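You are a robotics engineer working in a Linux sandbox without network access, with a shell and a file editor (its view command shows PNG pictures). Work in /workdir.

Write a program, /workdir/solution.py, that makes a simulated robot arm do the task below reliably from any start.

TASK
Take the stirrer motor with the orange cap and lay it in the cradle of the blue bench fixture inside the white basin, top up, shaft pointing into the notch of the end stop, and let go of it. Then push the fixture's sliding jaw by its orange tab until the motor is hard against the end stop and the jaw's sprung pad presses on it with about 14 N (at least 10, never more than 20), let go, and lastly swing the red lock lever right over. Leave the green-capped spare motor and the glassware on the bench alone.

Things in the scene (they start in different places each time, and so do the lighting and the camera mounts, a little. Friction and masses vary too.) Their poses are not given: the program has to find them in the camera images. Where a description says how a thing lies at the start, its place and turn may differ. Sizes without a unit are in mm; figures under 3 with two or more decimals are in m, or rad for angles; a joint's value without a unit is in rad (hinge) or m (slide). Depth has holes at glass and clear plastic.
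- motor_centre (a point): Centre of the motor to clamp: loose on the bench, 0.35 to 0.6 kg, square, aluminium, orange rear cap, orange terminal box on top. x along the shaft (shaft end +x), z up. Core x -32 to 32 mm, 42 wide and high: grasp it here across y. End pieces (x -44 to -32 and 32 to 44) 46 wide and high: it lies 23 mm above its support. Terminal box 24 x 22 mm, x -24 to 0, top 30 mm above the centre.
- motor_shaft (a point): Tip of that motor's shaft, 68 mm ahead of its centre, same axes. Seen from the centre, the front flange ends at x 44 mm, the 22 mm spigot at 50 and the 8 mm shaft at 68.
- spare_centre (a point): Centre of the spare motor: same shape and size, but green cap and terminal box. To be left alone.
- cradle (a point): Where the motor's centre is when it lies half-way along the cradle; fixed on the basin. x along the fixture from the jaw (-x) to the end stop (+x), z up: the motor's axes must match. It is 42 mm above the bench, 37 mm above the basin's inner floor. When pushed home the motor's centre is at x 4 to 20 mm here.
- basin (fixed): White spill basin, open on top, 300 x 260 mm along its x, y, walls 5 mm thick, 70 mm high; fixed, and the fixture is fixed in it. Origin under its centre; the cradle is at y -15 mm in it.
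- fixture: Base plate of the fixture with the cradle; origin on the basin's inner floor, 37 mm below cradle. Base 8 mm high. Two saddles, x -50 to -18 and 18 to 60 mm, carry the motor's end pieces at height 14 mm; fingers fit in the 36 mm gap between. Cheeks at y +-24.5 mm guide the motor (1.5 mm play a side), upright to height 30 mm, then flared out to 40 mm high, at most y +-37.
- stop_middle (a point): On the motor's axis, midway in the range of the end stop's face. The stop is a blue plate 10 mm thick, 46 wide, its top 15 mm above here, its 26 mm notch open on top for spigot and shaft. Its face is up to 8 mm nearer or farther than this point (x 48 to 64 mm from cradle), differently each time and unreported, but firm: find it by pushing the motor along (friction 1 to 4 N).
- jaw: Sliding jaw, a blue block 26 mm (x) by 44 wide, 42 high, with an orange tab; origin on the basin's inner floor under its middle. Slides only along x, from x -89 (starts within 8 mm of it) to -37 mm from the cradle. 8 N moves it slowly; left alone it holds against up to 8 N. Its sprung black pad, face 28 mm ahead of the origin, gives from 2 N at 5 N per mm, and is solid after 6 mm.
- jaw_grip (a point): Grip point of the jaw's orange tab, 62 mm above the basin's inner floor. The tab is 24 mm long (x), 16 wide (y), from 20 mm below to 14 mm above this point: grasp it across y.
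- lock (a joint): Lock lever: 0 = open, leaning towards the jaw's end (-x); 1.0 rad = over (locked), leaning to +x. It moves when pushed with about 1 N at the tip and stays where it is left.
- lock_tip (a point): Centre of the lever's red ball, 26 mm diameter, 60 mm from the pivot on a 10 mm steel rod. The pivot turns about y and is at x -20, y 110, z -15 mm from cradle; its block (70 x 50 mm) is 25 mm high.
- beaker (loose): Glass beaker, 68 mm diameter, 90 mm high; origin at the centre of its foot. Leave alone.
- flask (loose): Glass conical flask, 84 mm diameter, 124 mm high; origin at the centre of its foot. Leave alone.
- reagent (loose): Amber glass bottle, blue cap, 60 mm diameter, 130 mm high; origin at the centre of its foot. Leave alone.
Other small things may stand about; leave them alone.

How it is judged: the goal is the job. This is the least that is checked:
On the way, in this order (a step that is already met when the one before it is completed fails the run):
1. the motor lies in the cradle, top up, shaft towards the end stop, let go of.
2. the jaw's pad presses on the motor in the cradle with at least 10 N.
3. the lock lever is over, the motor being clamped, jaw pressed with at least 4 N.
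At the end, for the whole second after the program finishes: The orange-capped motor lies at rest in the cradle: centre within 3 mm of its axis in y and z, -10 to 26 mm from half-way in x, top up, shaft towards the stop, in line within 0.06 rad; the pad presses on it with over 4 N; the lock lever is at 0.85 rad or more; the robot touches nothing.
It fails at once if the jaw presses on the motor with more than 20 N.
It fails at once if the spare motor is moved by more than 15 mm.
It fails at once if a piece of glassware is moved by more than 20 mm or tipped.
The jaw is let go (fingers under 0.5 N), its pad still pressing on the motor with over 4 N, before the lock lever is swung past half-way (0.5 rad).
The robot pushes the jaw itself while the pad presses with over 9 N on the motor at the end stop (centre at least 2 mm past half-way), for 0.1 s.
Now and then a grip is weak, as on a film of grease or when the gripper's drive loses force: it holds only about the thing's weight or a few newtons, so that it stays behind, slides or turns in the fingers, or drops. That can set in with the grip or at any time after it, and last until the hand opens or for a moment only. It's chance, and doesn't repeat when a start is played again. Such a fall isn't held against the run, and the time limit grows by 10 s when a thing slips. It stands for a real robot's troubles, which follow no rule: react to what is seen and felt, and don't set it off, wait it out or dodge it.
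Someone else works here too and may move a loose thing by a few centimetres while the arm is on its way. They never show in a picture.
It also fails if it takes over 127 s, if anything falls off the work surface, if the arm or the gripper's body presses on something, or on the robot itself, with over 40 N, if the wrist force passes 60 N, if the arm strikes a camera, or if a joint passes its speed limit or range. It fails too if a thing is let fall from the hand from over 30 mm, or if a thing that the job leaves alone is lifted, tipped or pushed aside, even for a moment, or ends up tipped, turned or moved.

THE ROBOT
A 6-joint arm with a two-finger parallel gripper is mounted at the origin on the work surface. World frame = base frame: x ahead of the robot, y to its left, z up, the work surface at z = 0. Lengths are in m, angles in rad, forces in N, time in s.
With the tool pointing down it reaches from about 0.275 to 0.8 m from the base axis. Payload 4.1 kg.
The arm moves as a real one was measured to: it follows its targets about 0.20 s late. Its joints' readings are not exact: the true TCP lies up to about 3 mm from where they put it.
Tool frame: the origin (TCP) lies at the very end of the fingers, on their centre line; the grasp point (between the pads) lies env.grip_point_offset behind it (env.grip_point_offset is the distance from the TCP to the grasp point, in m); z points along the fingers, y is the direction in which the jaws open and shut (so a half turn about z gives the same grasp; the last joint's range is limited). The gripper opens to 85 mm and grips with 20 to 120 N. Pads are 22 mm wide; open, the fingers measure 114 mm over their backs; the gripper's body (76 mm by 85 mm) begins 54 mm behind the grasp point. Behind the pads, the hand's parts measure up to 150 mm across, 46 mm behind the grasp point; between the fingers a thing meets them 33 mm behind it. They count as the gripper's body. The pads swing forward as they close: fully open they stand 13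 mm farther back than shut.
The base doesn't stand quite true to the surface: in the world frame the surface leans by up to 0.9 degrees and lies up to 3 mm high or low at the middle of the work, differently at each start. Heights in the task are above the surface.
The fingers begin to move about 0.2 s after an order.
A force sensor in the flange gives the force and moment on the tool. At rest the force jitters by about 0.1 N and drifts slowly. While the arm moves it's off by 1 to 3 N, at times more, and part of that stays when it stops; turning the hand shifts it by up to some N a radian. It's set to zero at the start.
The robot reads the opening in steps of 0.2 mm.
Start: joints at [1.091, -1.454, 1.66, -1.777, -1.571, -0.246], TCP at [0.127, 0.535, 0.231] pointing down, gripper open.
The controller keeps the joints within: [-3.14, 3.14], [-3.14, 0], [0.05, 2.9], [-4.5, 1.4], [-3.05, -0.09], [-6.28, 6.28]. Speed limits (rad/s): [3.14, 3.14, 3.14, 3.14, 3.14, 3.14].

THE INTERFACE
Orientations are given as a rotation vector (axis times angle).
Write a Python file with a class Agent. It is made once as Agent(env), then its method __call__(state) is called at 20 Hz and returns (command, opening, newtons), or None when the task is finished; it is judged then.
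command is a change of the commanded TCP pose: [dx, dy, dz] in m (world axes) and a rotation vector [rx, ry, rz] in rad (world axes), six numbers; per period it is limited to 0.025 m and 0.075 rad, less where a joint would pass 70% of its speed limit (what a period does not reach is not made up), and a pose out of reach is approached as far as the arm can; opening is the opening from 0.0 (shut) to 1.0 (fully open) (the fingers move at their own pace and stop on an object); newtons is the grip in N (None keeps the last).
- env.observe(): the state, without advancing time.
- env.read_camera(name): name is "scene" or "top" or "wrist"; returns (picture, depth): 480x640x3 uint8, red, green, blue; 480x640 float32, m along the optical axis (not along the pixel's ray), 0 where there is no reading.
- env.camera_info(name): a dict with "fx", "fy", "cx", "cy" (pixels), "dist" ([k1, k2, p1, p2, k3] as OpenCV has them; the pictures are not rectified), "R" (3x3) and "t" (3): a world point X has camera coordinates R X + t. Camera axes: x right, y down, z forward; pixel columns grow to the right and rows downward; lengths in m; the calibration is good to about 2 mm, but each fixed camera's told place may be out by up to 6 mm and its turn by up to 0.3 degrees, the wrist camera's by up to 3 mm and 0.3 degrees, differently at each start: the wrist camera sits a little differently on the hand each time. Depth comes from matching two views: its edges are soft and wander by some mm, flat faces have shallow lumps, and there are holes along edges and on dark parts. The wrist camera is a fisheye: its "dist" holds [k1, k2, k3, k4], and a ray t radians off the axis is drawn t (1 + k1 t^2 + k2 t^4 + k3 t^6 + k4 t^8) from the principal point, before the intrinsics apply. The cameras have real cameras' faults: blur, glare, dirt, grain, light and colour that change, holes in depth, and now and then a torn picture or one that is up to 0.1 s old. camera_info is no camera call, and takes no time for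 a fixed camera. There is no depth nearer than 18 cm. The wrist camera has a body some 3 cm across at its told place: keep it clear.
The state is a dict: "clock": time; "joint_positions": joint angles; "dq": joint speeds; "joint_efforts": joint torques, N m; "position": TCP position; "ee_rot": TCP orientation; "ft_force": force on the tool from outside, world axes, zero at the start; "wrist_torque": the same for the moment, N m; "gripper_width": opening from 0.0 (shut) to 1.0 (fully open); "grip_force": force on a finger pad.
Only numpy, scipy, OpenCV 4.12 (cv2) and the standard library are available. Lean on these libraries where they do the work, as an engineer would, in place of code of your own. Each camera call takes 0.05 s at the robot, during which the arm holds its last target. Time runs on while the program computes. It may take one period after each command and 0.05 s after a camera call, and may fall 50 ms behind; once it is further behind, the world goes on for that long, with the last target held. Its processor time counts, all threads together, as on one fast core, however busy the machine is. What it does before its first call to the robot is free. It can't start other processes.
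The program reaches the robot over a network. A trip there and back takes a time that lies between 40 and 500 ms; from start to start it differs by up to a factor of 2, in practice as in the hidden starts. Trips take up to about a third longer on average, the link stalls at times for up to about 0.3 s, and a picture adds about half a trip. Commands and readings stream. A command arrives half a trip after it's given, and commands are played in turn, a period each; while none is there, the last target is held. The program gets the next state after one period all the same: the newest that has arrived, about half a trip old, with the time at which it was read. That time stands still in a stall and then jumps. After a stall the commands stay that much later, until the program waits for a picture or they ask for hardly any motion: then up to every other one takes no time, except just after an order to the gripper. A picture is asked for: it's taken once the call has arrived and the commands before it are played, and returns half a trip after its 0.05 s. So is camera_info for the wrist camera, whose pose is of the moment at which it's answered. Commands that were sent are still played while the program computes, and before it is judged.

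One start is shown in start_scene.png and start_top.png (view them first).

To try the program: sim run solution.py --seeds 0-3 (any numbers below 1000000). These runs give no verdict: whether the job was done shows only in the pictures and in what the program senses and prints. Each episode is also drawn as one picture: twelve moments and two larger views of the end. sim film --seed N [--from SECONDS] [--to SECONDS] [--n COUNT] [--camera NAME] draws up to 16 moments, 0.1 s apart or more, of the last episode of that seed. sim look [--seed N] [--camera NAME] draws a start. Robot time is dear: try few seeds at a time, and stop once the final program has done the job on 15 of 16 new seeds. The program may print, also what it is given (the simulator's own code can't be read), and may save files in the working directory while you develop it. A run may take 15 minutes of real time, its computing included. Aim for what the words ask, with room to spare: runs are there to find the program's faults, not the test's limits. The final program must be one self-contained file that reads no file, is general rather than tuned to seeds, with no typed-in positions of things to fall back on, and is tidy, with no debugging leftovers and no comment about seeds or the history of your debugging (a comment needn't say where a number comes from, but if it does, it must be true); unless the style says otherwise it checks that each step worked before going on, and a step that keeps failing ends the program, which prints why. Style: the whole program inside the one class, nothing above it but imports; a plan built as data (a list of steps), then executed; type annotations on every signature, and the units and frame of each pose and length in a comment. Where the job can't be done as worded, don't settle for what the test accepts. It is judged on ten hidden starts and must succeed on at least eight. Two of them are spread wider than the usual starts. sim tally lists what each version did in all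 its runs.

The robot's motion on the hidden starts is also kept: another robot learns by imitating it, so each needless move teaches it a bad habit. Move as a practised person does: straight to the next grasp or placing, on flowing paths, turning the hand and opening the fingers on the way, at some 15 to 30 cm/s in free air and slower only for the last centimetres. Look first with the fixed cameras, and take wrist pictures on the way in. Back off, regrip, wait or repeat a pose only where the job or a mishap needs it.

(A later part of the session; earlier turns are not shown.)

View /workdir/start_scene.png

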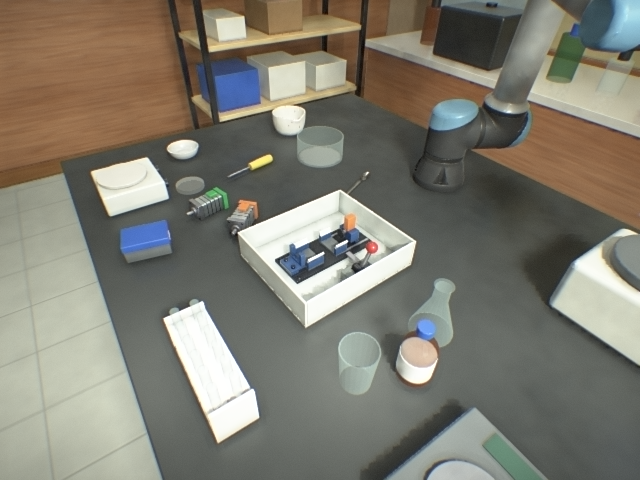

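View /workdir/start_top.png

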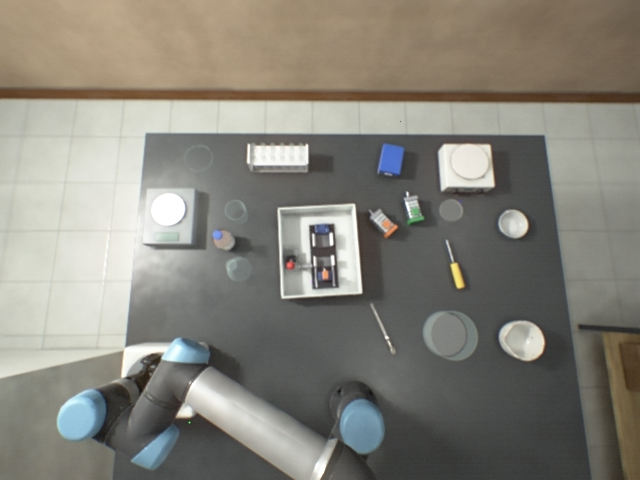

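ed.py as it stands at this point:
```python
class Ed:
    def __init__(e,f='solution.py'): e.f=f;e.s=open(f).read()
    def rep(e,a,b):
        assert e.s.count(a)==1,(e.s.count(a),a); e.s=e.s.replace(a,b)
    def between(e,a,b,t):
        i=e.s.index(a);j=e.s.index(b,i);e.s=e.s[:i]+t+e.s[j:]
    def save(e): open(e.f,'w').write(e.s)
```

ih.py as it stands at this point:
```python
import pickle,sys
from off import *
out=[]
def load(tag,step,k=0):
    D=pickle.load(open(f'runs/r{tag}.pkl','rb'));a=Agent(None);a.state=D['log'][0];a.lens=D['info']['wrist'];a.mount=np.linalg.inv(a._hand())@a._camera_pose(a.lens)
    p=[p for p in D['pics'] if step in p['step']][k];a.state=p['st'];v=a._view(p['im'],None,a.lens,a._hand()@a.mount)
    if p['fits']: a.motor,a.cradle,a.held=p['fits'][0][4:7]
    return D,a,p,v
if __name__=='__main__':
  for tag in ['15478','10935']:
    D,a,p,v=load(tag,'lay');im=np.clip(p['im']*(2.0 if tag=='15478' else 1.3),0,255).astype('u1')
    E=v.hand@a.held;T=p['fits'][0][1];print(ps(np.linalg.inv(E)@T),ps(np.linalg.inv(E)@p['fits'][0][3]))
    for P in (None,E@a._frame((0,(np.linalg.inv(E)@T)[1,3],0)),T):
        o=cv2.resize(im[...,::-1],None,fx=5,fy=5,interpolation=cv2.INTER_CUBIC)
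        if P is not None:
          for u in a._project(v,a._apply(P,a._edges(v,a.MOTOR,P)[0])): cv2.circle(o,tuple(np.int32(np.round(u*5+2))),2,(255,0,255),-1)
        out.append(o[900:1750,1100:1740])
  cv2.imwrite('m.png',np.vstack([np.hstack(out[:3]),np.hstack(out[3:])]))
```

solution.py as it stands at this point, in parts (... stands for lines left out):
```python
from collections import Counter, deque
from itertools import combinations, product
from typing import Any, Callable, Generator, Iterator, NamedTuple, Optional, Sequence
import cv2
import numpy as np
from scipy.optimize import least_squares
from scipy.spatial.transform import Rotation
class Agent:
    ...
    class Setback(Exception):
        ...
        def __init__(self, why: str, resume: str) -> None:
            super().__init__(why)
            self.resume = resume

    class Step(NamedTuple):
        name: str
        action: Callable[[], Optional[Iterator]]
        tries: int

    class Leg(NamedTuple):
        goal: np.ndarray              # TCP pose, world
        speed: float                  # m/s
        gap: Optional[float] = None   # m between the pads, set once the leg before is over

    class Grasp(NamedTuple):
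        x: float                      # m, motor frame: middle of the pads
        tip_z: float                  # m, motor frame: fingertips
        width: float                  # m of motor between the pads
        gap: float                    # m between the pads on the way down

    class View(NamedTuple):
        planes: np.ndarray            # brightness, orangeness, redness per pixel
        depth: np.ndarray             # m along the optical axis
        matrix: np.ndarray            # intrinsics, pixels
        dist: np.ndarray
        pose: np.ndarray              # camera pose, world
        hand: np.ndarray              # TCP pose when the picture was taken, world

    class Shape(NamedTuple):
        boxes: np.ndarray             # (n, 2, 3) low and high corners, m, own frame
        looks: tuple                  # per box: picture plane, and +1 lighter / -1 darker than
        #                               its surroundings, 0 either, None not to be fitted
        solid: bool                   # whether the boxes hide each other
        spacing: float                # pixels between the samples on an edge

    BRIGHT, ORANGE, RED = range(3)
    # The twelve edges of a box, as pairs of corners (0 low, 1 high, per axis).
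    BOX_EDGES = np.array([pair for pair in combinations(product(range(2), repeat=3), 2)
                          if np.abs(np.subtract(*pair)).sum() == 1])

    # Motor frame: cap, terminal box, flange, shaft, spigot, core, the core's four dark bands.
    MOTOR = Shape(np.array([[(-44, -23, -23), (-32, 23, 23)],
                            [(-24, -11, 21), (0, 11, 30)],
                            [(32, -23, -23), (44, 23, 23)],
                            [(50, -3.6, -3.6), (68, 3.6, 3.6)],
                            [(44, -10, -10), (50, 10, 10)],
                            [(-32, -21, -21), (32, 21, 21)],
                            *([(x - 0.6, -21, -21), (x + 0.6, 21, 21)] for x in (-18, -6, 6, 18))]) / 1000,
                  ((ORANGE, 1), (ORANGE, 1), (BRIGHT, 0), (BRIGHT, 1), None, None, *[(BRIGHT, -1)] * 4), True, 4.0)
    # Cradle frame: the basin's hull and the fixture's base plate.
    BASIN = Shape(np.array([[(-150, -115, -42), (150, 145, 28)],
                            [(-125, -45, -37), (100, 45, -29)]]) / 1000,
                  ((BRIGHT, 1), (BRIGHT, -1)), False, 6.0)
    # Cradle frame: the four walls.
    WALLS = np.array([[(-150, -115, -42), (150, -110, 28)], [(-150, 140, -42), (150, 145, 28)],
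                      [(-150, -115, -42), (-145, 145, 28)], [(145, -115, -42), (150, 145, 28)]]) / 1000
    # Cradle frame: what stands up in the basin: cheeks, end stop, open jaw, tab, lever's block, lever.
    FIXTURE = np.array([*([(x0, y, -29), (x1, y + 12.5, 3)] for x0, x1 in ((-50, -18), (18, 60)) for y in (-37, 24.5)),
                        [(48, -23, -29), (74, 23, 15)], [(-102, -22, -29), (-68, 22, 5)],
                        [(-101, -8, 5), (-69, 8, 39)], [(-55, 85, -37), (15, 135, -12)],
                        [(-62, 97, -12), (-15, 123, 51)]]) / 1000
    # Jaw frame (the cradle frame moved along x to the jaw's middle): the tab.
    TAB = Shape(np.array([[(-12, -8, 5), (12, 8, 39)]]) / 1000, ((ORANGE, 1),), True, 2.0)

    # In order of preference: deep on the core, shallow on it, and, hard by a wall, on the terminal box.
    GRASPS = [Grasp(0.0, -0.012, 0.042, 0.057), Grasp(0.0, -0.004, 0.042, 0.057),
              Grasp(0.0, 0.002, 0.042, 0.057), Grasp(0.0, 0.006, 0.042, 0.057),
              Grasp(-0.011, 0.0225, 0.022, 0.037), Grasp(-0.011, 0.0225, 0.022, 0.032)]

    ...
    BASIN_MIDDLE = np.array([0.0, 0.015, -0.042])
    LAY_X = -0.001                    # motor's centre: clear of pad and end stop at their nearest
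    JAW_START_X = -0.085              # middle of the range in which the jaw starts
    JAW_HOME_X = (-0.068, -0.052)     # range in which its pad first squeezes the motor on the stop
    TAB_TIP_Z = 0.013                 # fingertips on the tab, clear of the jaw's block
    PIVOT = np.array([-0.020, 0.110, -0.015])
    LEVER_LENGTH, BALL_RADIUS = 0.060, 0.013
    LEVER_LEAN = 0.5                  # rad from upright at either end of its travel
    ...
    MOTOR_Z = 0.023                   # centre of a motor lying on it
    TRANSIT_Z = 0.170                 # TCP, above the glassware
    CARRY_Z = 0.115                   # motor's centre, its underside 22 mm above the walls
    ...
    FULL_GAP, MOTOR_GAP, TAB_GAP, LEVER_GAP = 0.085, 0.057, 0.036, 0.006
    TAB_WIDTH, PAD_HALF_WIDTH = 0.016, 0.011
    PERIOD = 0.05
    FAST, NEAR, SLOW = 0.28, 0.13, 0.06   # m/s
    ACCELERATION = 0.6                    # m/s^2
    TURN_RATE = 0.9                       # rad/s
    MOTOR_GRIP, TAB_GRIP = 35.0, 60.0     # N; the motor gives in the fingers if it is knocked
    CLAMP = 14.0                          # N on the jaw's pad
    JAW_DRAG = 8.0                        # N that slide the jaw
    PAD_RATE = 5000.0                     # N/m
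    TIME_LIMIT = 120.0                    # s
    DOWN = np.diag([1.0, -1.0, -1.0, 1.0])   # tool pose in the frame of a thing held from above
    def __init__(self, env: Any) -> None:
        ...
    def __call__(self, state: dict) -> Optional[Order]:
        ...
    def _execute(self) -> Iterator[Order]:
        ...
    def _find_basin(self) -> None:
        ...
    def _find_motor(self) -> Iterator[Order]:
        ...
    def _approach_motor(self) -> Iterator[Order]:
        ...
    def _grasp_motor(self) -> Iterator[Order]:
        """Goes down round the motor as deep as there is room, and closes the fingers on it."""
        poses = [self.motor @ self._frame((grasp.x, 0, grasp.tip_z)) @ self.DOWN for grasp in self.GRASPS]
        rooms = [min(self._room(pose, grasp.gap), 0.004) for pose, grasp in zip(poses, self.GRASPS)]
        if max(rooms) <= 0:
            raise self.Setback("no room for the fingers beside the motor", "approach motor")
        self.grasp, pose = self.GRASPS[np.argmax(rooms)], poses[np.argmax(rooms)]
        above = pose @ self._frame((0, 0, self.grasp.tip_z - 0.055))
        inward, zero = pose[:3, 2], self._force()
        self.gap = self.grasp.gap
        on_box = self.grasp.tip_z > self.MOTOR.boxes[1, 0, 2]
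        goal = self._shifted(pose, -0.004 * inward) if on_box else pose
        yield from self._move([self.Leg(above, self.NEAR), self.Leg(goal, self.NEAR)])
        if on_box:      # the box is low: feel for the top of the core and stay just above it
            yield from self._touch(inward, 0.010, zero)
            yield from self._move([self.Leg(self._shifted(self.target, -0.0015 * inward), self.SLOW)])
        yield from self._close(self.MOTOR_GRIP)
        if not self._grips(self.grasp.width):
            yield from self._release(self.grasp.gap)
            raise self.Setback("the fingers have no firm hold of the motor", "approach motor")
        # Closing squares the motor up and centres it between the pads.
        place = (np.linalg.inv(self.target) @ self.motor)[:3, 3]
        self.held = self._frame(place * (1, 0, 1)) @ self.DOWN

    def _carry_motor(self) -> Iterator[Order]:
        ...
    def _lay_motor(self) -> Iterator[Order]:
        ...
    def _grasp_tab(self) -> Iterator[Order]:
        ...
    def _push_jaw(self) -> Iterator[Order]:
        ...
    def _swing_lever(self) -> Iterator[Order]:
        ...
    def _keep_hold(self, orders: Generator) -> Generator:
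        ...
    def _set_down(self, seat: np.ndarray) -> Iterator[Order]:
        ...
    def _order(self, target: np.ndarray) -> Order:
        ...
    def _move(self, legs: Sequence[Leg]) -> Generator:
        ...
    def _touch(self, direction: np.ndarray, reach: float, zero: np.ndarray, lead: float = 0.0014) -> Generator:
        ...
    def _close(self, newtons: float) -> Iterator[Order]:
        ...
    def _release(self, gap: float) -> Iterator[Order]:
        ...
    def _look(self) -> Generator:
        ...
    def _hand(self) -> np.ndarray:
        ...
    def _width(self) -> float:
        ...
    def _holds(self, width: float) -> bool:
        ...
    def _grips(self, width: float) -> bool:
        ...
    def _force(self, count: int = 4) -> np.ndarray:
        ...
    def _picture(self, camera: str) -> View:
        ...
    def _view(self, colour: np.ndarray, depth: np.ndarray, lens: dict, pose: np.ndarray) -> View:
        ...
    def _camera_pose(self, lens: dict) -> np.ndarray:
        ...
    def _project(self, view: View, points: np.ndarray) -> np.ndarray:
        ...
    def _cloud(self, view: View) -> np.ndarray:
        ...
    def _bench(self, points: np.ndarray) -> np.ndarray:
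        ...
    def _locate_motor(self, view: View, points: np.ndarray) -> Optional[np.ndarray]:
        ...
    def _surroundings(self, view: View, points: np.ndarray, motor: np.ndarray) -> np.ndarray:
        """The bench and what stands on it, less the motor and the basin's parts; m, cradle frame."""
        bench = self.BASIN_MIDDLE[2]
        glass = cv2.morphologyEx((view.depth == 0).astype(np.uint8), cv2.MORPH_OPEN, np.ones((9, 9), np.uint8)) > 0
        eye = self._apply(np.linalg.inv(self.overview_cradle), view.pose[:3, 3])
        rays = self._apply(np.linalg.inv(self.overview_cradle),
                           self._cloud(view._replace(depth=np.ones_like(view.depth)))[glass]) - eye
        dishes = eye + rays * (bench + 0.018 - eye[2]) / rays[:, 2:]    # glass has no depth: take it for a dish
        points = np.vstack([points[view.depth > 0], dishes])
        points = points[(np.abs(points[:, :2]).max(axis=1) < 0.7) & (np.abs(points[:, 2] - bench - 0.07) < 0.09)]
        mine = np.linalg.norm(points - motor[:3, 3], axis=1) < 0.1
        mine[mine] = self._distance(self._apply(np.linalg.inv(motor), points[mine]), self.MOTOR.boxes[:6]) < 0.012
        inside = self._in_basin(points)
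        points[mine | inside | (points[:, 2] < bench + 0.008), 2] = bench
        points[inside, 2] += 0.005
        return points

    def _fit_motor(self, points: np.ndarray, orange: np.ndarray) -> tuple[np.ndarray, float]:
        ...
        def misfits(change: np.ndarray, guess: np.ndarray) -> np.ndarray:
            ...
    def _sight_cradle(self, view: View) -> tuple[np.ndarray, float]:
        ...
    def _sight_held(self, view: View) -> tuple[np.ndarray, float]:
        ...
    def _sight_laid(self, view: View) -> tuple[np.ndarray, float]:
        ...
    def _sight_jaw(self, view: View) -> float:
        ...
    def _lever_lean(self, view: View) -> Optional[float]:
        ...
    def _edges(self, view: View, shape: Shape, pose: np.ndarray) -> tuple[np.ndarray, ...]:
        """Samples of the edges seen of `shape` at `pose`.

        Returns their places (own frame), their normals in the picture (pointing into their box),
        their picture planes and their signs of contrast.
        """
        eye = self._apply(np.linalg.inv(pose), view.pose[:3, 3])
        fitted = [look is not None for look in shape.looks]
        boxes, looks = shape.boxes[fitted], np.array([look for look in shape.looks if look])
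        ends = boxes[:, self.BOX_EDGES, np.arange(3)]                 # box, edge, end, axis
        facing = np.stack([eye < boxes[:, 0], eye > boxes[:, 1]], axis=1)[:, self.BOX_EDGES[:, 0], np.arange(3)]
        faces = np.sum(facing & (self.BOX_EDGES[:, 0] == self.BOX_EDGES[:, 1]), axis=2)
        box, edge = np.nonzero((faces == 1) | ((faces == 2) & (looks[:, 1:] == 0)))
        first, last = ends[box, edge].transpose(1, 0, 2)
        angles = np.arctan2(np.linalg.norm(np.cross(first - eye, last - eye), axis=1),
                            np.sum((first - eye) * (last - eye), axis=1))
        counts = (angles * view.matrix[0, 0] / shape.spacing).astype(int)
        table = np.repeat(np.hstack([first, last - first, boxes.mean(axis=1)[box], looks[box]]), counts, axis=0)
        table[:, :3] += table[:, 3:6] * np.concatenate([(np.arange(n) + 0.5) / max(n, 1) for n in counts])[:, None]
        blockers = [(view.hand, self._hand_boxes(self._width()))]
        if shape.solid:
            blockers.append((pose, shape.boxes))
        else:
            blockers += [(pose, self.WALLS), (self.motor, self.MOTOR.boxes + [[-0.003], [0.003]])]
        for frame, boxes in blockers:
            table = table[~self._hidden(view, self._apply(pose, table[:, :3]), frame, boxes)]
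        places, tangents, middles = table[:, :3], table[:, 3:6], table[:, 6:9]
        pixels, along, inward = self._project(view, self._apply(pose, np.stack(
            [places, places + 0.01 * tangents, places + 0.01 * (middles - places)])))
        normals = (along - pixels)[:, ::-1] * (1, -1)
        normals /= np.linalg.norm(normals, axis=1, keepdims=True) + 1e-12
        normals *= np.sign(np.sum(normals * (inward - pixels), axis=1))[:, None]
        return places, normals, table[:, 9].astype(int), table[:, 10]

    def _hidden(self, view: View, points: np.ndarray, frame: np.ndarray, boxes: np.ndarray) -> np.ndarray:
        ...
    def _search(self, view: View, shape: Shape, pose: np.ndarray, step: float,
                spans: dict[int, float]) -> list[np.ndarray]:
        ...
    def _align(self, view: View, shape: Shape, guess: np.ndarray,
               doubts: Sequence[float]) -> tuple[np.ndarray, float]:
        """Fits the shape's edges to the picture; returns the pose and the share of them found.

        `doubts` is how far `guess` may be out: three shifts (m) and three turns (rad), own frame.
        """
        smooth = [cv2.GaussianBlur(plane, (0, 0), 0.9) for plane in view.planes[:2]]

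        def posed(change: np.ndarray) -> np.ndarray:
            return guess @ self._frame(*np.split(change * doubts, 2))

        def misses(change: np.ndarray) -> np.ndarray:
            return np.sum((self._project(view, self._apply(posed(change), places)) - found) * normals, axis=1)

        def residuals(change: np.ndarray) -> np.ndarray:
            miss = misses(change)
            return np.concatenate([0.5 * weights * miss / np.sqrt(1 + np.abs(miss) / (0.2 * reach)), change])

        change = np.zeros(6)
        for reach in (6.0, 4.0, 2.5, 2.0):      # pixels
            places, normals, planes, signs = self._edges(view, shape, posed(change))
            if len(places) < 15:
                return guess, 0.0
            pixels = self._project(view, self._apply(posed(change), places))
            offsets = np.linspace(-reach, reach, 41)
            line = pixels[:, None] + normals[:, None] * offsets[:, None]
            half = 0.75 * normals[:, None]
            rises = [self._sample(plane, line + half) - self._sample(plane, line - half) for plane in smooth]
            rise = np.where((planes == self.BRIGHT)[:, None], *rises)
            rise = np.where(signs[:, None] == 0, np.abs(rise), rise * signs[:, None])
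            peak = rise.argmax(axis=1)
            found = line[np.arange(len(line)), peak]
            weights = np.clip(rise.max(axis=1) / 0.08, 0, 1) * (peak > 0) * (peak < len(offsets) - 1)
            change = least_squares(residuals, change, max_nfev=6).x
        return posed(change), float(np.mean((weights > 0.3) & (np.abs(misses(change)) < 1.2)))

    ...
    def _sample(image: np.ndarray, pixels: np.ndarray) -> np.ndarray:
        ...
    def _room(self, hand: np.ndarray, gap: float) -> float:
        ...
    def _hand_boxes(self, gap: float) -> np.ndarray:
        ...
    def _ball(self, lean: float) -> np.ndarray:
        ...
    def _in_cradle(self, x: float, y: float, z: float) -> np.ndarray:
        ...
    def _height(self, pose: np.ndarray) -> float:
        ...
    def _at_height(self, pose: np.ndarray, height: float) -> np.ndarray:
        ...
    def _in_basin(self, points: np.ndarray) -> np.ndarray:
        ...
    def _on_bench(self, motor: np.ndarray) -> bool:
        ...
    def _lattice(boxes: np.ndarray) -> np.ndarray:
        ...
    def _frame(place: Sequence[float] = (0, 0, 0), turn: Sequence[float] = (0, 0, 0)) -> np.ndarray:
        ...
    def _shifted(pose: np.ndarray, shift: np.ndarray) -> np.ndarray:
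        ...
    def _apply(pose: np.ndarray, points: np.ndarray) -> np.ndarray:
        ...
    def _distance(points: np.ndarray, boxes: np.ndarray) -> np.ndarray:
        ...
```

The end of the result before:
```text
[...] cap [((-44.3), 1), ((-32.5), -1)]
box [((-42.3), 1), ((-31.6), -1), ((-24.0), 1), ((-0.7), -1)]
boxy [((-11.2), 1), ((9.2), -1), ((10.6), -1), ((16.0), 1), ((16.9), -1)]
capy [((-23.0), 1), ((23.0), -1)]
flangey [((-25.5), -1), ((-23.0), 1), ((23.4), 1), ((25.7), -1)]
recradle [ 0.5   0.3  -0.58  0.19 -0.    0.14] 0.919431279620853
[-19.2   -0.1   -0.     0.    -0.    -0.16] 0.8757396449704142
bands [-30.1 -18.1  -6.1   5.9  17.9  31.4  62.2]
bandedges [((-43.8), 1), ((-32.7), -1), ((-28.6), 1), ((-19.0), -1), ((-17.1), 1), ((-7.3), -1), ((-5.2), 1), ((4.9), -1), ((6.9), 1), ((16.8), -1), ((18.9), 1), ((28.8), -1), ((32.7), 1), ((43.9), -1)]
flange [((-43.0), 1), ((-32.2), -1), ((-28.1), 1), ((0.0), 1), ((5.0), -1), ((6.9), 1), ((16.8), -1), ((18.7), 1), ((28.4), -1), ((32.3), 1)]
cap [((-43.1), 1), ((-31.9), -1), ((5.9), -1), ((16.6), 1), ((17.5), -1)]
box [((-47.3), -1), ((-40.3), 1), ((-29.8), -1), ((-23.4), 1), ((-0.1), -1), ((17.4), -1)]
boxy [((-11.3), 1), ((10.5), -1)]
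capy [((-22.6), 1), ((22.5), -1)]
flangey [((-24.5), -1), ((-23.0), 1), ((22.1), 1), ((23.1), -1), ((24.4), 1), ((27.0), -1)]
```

```bash
cd /workdir; python3 - <<'E'
from ed import Ed
e=Ed()
e.between("    # Motor frame: cap","    # Cradle frame: the basin's hull",'''    # Motor frame: cap, terminal box, flange, shaft, spigot, core.
    MOTOR_BODY = np.array([[(-44, -23, -23), (-32, 23, 23)], [(-24, -11, 21), (0, 11, 30)],
                           [(32, -23, -23), (44, 23, 23)], [(50, -3.5, -3.5), (68, 3.5, 3.5)],
                           [(44, -10, -10), (50, 10, 10)], [(-32, -21, -21), (32, 21, 21)]]) / 1000
    # Motor frame: the dark bands on the four faces of the core.
    BANDS = np.array([[(x0, *low), (x1, *high)] for x0, x1 in ((-19, -17), (-7, -5), (5, 7), (17, 19), (29, 32))
                      for low, high in (((-18, 21), (18, 21.1)), ((-18, -21.1), (18, -21)),
                                        ((21, -18), (21.1, 18)), ((-21.1, -18), (-21, 18)))]) / 1000
    MOTOR = Shape(np.vstack([MOTOR_BODY, BANDS]),
                  ((ORANGE, 1), (ORANGE, 1), (BRIGHT, 0), (BRIGHT, 0), None, None, *[(BRIGHT, -1)] * len(BANDS)),
                  MOTOR_BODY, 4.0)
''')
e.rep("        solid: bool                   # whether the boxes hide each other","        solids: np.ndarray            # the boxes, same frame, that can hide its edges")
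e.between("    # Cradle frame: the basin's hull","    # Cradle frame: what stands",'''    # Cradle frame: the four walls; the basin's hull and the fixture's base plate.
    WALLS = np.array([[(-150, -115, -42), (150, -110, 28)], [(-150, 140, -42), (150, 145, 28)],
                      [(-150, -115, -42), (-145, 145, 28)], [(145, -115, -42), (150, 145, 28)]]) / 1000
    BASIN = Shape(np.array([[(-150, -115, -42), (150, 145, 28)], [(-125, -45, -37), (100, 45, -29)]]) / 1000,
                  ((BRIGHT, 1), (BRIGHT, -1)), WALLS, 6.0)
''')
e.between("    TAB = Shape","\n\n",'''    TAB_BODY = np.array([[(-12, -8, 5), (12, 8, 39)]]) / 1000
    TAB = Shape(TAB_BODY, ((ORANGE, 1),), TAB_BODY, 2.0)''')
e.between("        blockers = [(view.hand","        for frame, boxes in blockers",'''        blockers = [(pose, shape.solids), (view.hand, self._hand_boxes(self._width()))]
        if shape is self.BASIN:
            blockers.append((self.motor, self.MOTOR_BODY + [[-0.003], [0.003]]))
''')
e.s=e.s.replace("self.MOTOR.boxes[:6]","self.MOTOR_BODY").replace("self.MOTOR.boxes","self.MOTOR_BODY")
e.rep("        return posed(change), float(np.mean((weights > 0.3) & (np.abs(misses(change)) < 1.2)))",
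"        return posed(change), float(np.mean(weights * np.exp(-(misses(change) / 1.0) ** 2)))")
e.save()
E
cat > pp.py <<'E'
from ih import *
for tag,k in [('15478',0),('10935',0),('13141',0),('13141',1),('12069',0)]:
    D,a,p,v=load(tag,'lay',k);E=v.hand@a.held;I=np.linalg.inv(E);print(tag)
    for pit in [-14,-7,-3,0,3,7,14,22]:
        P=E@a._frame(turn=(0,np.radians(pit),0))
        g=a._search(v,a.MOTOR,P,.0015,{0:.009,1:.0045,2:.009})[0]
        m,q=a._align(v,a.MOTOR,g,(.01,.005,.01,.003,.001,.003));print('  ',pit,ps(I@m)[:3],round(q,2))
E
python3 pp.py
```

```text
15478
   -14 [ 2.71  2.64 10.98] 0.31
   -7 [ 9.78  2.34 11.33] 0.42
   -3 [4.6  2.01 4.93] 0.39
   0 [3.81 1.98 6.01] 0.51
   3 [2.5  2.46 6.25] 0.52
   7 [0.34 2.85 5.74] 0.5
   14 [-3.49  2.79  4.47] 0.58
   22 [-6.1   2.93  6.21] 0.54
10935
   -14 [-0.4  -1.95  3.18] 0.3
   -7 [ 3.71 -1.86 -1.19] 0.34
   -3 [ 0.85 -1.18 -2.35] 0.39
   0 [ 0.68 -0.96 -0.09] 0.39
   3 [ 1.26 -1.33  3.86] 0.44
   7 [-1.07 -0.27  3.41] 0.43
   14 [-7.32  2.18 -2.21] 0.34
   22 [-9.95  0.53 -0.15] 0.37
13141
   -14 [10.24 -2.58  8.33] 0.37
   -7 [ 6.29 -2.55  5.84] 0.45
   -3 [ 2.46 -0.79  0.23] 0.5
   0 [ 1.35 -0.55  0.45] 0.58
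   3 [ 0.24 -0.21  0.98] 0.54
   7 [-1.63  0.46  0.58] 0.57
   14 [-4.12  0.92  1.7 ] 0.64
   22 [-5.99  1.86  5.29] 0.62
13141
   -14 [ 9.87 -1.75  8.51] 0.33
   -7 [5.04 3.82 3.68] 0.41
   -3 [ 2.51 -0.98  1.74] 0.47
   0 [ 1.16 -0.53  1.43] 0.54
   3 [-0.55  0.66  0.15] 0.55
   7 [-2.3   0.92  0.19] 0.58
   14 [-4.08  1.31  3.74] 0.68
   22 [-6.65  1.58  4.84] 0.66
12069
   -14 [-0.98 -0.94  1.8 ] 0.35
   -7 [ 5.62 -1.1   1.8 ] 0.39
   -3 [ 1.07 -1.34 -2.74] 0.48
   0 [ 0.33 -1.22 -1.55] 0.54
   3 [ 0.17 -1.16  0.66] 0.56
   7 [-4.53  0.67 -4.13] 0.44
   14 [-9.95  2.35 -7.73] 0.47
   22 [-12.27  -0.38  -5.63] 0.51
```

```bash
cd /workdir; python3 - <<'E'
from ed import Ed
e=Ed()
e.rep("    class Shape(NamedTuple):","""    class Fit(NamedTuple):
        pose: np.ndarray              # world
        quality: float                # share of the expected edges that were found
        evidence: float               # edge samples found beyond what chance gives

    class Shape(NamedTuple):""")
e.rep("        return posed(change), float(np.mean(weights * np.exp(-(misses(change) / 1.0) ** 2)))",
"        hits = weights * np.exp(-misses(change) ** 2)\n        return self.Fit(posed(change), hits.mean(), np.sum(hits - 0.2))")
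e.rep("return guess, 0.0","return self.Fit(guess, 0.0, 0.0)")
e.save()
E
cat > pp.py <<'E'
from ih import *
for tag,k in [('15478',0),('10935',0),('13141',0),('13141',1),('12069',0)]:
    D,a,p,v=load(tag,'lay',k);E=v.hand@a.held;I=np.linalg.inv(E);print(tag)
    for pit in [-14,-7,-3,0,3,7,14,22]:
        P=E@a._frame(turn=(0,np.radians(pit),0))
        g=a._search(v,a.MOTOR,P,.0015,{0:.009,1:.0045,2:.009})[0]
        m,q,ev=a._align(v,a.MOTOR,g,(.01,.005,.01,.003,.001,.003));print('  ',pit,ps(I@m)[:3],round(q,2),round(ev))
E
python3 pp.py
```

```text
15478
   -14 [ 2.71  2.64 10.98] 0.31 27
   -7 [ 9.78  2.34 11.33] 0.42 57
   -3 [4.6  2.01 4.93] 0.39 46
   0 [3.81 1.98 6.01] 0.51 73
   3 [2.5  2.46 6.25] 0.52 70
   7 [0.34 2.85 5.74] 0.5 62
   14 [-3.49  2.79  4.47] 0.58 72
   22 [-6.1   2.93  6.21] 0.54 62
10935
   -14 [-0.4  -1.95  3.18] 0.3 21
   -7 [ 3.71 -1.86 -1.19] 0.34 30
   -3 [ 0.85 -1.18 -2.35] 0.39 39
   0 [ 0.68 -0.96 -0.09] 0.39 39
   3 [ 1.26 -1.33  3.86] 0.44 49
   7 [-1.07 -0.27  3.41] 0.43 45
   14 [-7.32  2.18 -2.21] 0.34 25
   22 [-9.95  0.53 -0.15] 0.37 31
13141
   -14 [10.24 -2.58  8.33] 0.37 39
   -7 [ 6.29 -2.55  5.84] 0.45 49
   -3 [ 2.46 -0.79  0.23] 0.5 56
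   0 [ 1.35 -0.55  0.45] 0.58 66
   3 [ 0.24 -0.21  0.98] 0.54 56
   7 [-1.63  0.46  0.58] 0.57 65
   14 [-4.12  0.92  1.7 ] 0.64 67
   22 [-5.99  1.86  5.29] 0.62 65
13141
   -14 [ 9.87 -1.75  8.51] 0.33 30
   -7 [5.04 3.82 3.68] 0.41 43
   -3 [ 2.51 -0.98  1.74] 0.47 50
   0 [ 1.16 -0.53  1.43] 0.54 59
   3 [-0.55  0.66  0.15] 0.55 58
   7 [-2.3   0.92  0.19] 0.58 66
   14 [-4.08  1.31  3.74] 0.68 73
   22 [-6.65  1.58  4.84] 0.66 72
12069
   -14 [-0.98 -0.94  1.8 ] 0.35 31
   -7 [ 5.62 -1.1   1.8 ] 0.39 41
   -3 [ 1.07 -1.34 -2.74] 0.48 57
   0 [ 0.33 -1.22 -1.55] 0.54 65
   3 [ 0.17 -1.16  0.66] 0.56 72
   7 [-4.53  0.67 -4.13] 0.44 46
   14 [-9.95  2.35 -7.73] 0.47 48
   22 [-12.27  -0.38  -5.63] 0.51 56
```

```bash
cd /workdir; cat > pq.py <<'E'
from ih import *
out=[]
for tag,k in [('13141',1),('15478',0)]:
    D,a,p,v=load(tag,'lay',k);E=v.hand@a.held;I=np.linalg.inv(E);im=np.clip(p['im']*(2.0 if tag=='15478' else 1.5),0,255).astype('u1')
    for pit in [0,14]:
        P=E@a._frame(turn=(0,np.radians(pit),0))
        g=a._search(v,a.MOTOR,P,.0015,{0:.009,1:.0045,2:.009})[0]
        m,q,ev=a._align(v,a.MOTOR,g,(.01,.005,.01,.003,.001,.003))
        o=cv2.resize(im[...,::-1],None,fx=7,fy=7,interpolation=cv2.INTER_CUBIC)
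        for u in a._project(v,a._apply(m,a._edges(v,a.MOTOR,m)[0])): cv2.circle(o,tuple(np.int32(np.round(u*7+3))),2,(255,0,255),-1)
        out.append(o[1300:2300,1600:2450])
cv2.imwrite('m.png',np.vstack([np.hstack(out[:2]),np.hstack(out[2:])]))
E
python3 pq.py
```

View /workdir/m.png

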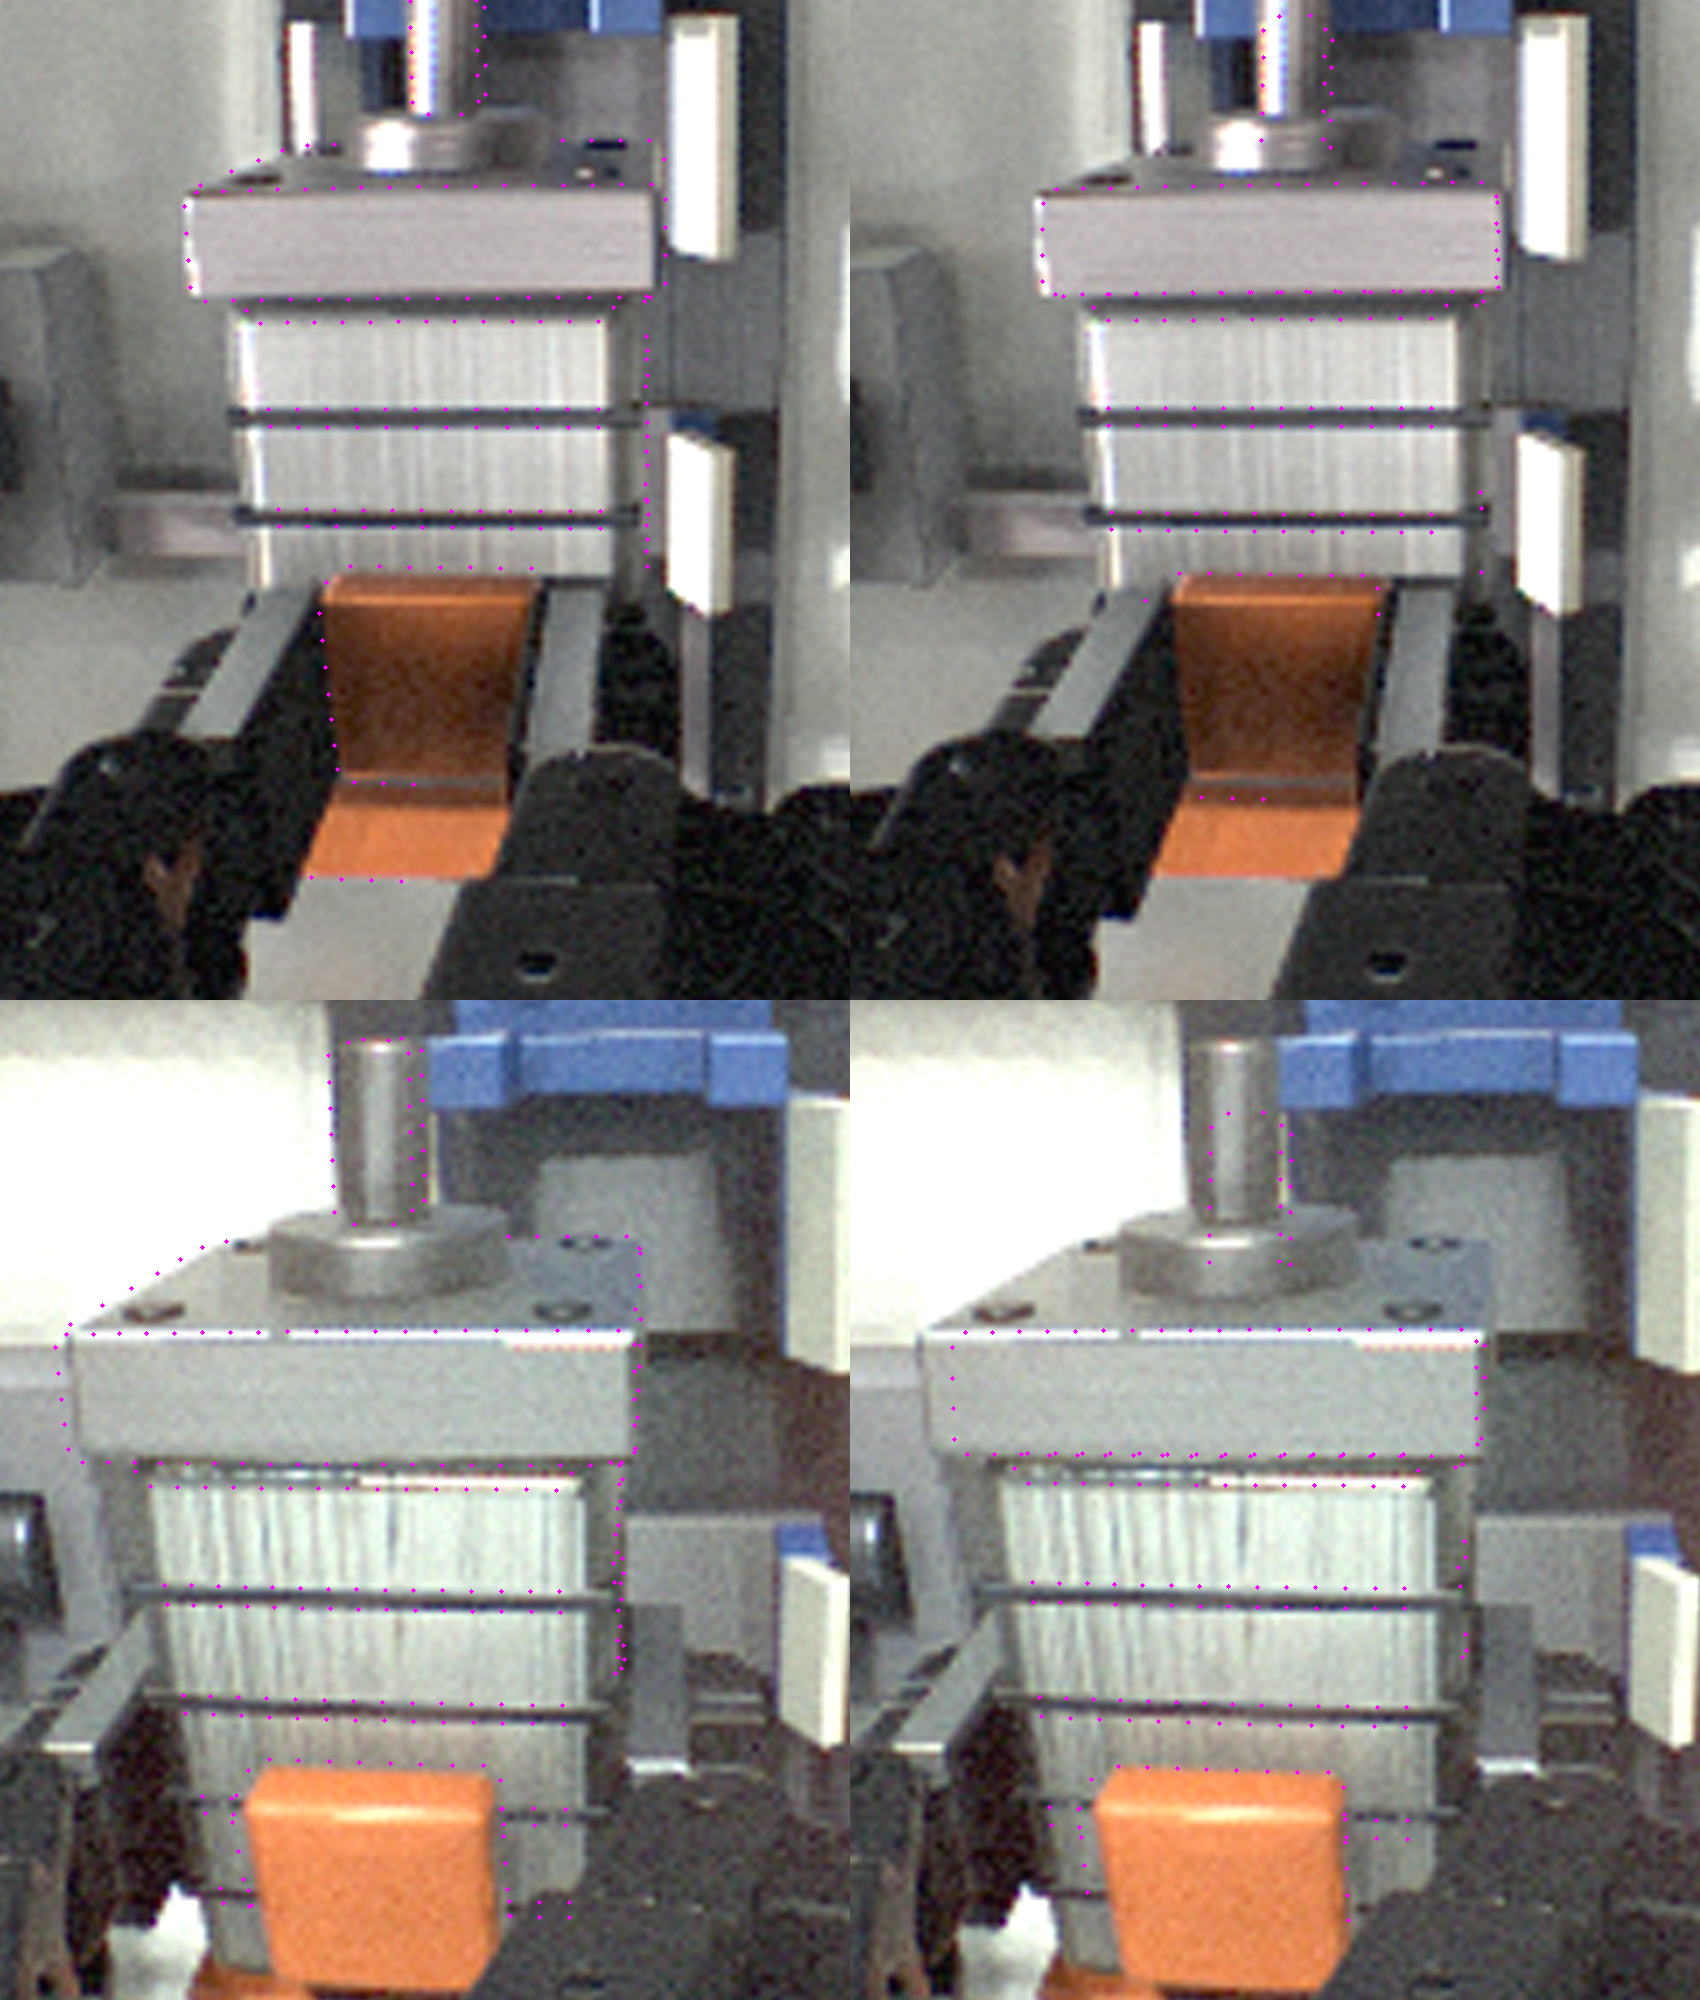

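```bash
cd /workdir; python3 - <<'E'
from ed import Ed
e=Ed()
e.rep("(17, 19), (29, 32))","(17, 19), (29, 35))")
e.rep("""(((-18, 21), (18, 21.1)), ((-18, -21.1), (18, -21)),
                                        ((21, -18), (21.1, 18)), ((-21.1, -18), (-21, 18)))""","""(((-18, 21), (18, 21)), ((-18, -21), (18, -21)),
                                        ((21, -18), (21, 18)), ((-21, -18), (-21, 18)))""")
e.rep("[(-24, -11, 21), (0, 11, 30)]","[(-24, -10.7, 21), (-0.5, 10.7, 30)]")
e.rep("# Motor frame: cap, terminal box, flange,","# Motor frame: cap, terminal box (a little less, for its rounded edges), flange,")
e.rep("        facing = np.stack([eye < boxes[:, 0], eye > boxes[:, 1]], axis=1)[:, self.BOX_EDGES[:, 0], np.arange(3)]\n",
"""        sizes = boxes[:, 1] - boxes[:, 0]
        has_area = np.roll(sizes, 1, axis=1) * np.roll(sizes, 2, axis=1) > 0
        grazing = 0.08 * np.linalg.norm(eye - boxes.mean(axis=1), axis=1)[:, None, None]
        facing = (np.stack([boxes[:, 0] - eye, eye - boxes[:, 1]], axis=1) > grazing) & has_area[:, None]
        facing = facing[:, self.BOX_EDGES[:, 0], np.arange(3)]        # box, edge, axis
""")
e.save()
E
python3 pp.py
```

```text
15478
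   -14 [ 2.63  2.5  10.78] 0.32 27
   -7 [ 9.79  2.25 11.38] 0.48 62
   -3 [5.97 1.87 7.56] 0.48 57
   0 [3.8  1.89 5.99] 0.57 76
   3 [2.37 2.45 5.94] 0.59 75
   7 [-0.26  2.6   4.36] 0.54 63
   14 [-3.71  2.58  3.77] 0.57 61
   22 [-6.32  2.72  5.53] 0.5 47
10935
   -14 [-0.27 -0.2   3.5 ] 0.27 14
   -7 [ 3.9  -2.05 -0.78] 0.36 33
   -3 [ 0.68 -0.86 -2.63] 0.38 36
   0 [ 0.13 -0.29 -1.02] 0.4 38
   3 [ 1.08 -1.23  3.48] 0.44 46
   7 [-1.23 -0.19  3.07] 0.45 47
   14 [-5.58  1.56  1.13] 0.4 34
   22 [-11.2    1.97  -2.67] 0.35 23
13141
   -14 [10.05 -0.6   7.95] 0.45 47
   -7 [ 5.1  -1.09  2.62] 0.47 45
   -3 [ 2.44 -0.7   0.2 ] 0.57 58
   0 [ 1.28 -0.38  0.29] 0.65 71
   3 [ 0.03 -0.07  0.37] 0.64 60
   7 [-1.93  0.71 -0.32] 0.63 59
   14 [-4.46  1.41  0.78] 0.63 60
   22 [-6.38  0.37  4.03] 0.66 61
13141
   -14 [ 9.72 -1.24  8.36] 0.41 40
   -7 [ 5.17 -1.42  4.03] 0.48 46
   -3 [ 2.39 -0.89  1.52] 0.53 53
   0 [ 1.1  -0.43  1.3 ] 0.64 70
   3 [-0.66  0.63 -0.08] 0.64 61
   7 [-2.22  0.97  0.44] 0.67 65
   14 [-4.44  1.74  2.45] 0.7 67
   22 [-7.11  1.2   3.24] 0.7 67
12069
   -14 [-0.92 -0.86  1.89] 0.35 30
   -7 [ 5.46 -0.92  1.57] 0.42 44
   -3 [ 1.05 -1.25 -2.75] 0.49 55
   0 [ 0.35 -1.07 -1.51] 0.56 67
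   3 [-0.11 -0.94  0.16] 0.58 70
   7 [-5.38  2.24 -5.49] 0.49 51
   14 [-9.51  4.37 -6.92] 0.52 49
   22 [-12.87   0.23  -6.53] 0.53 50
```

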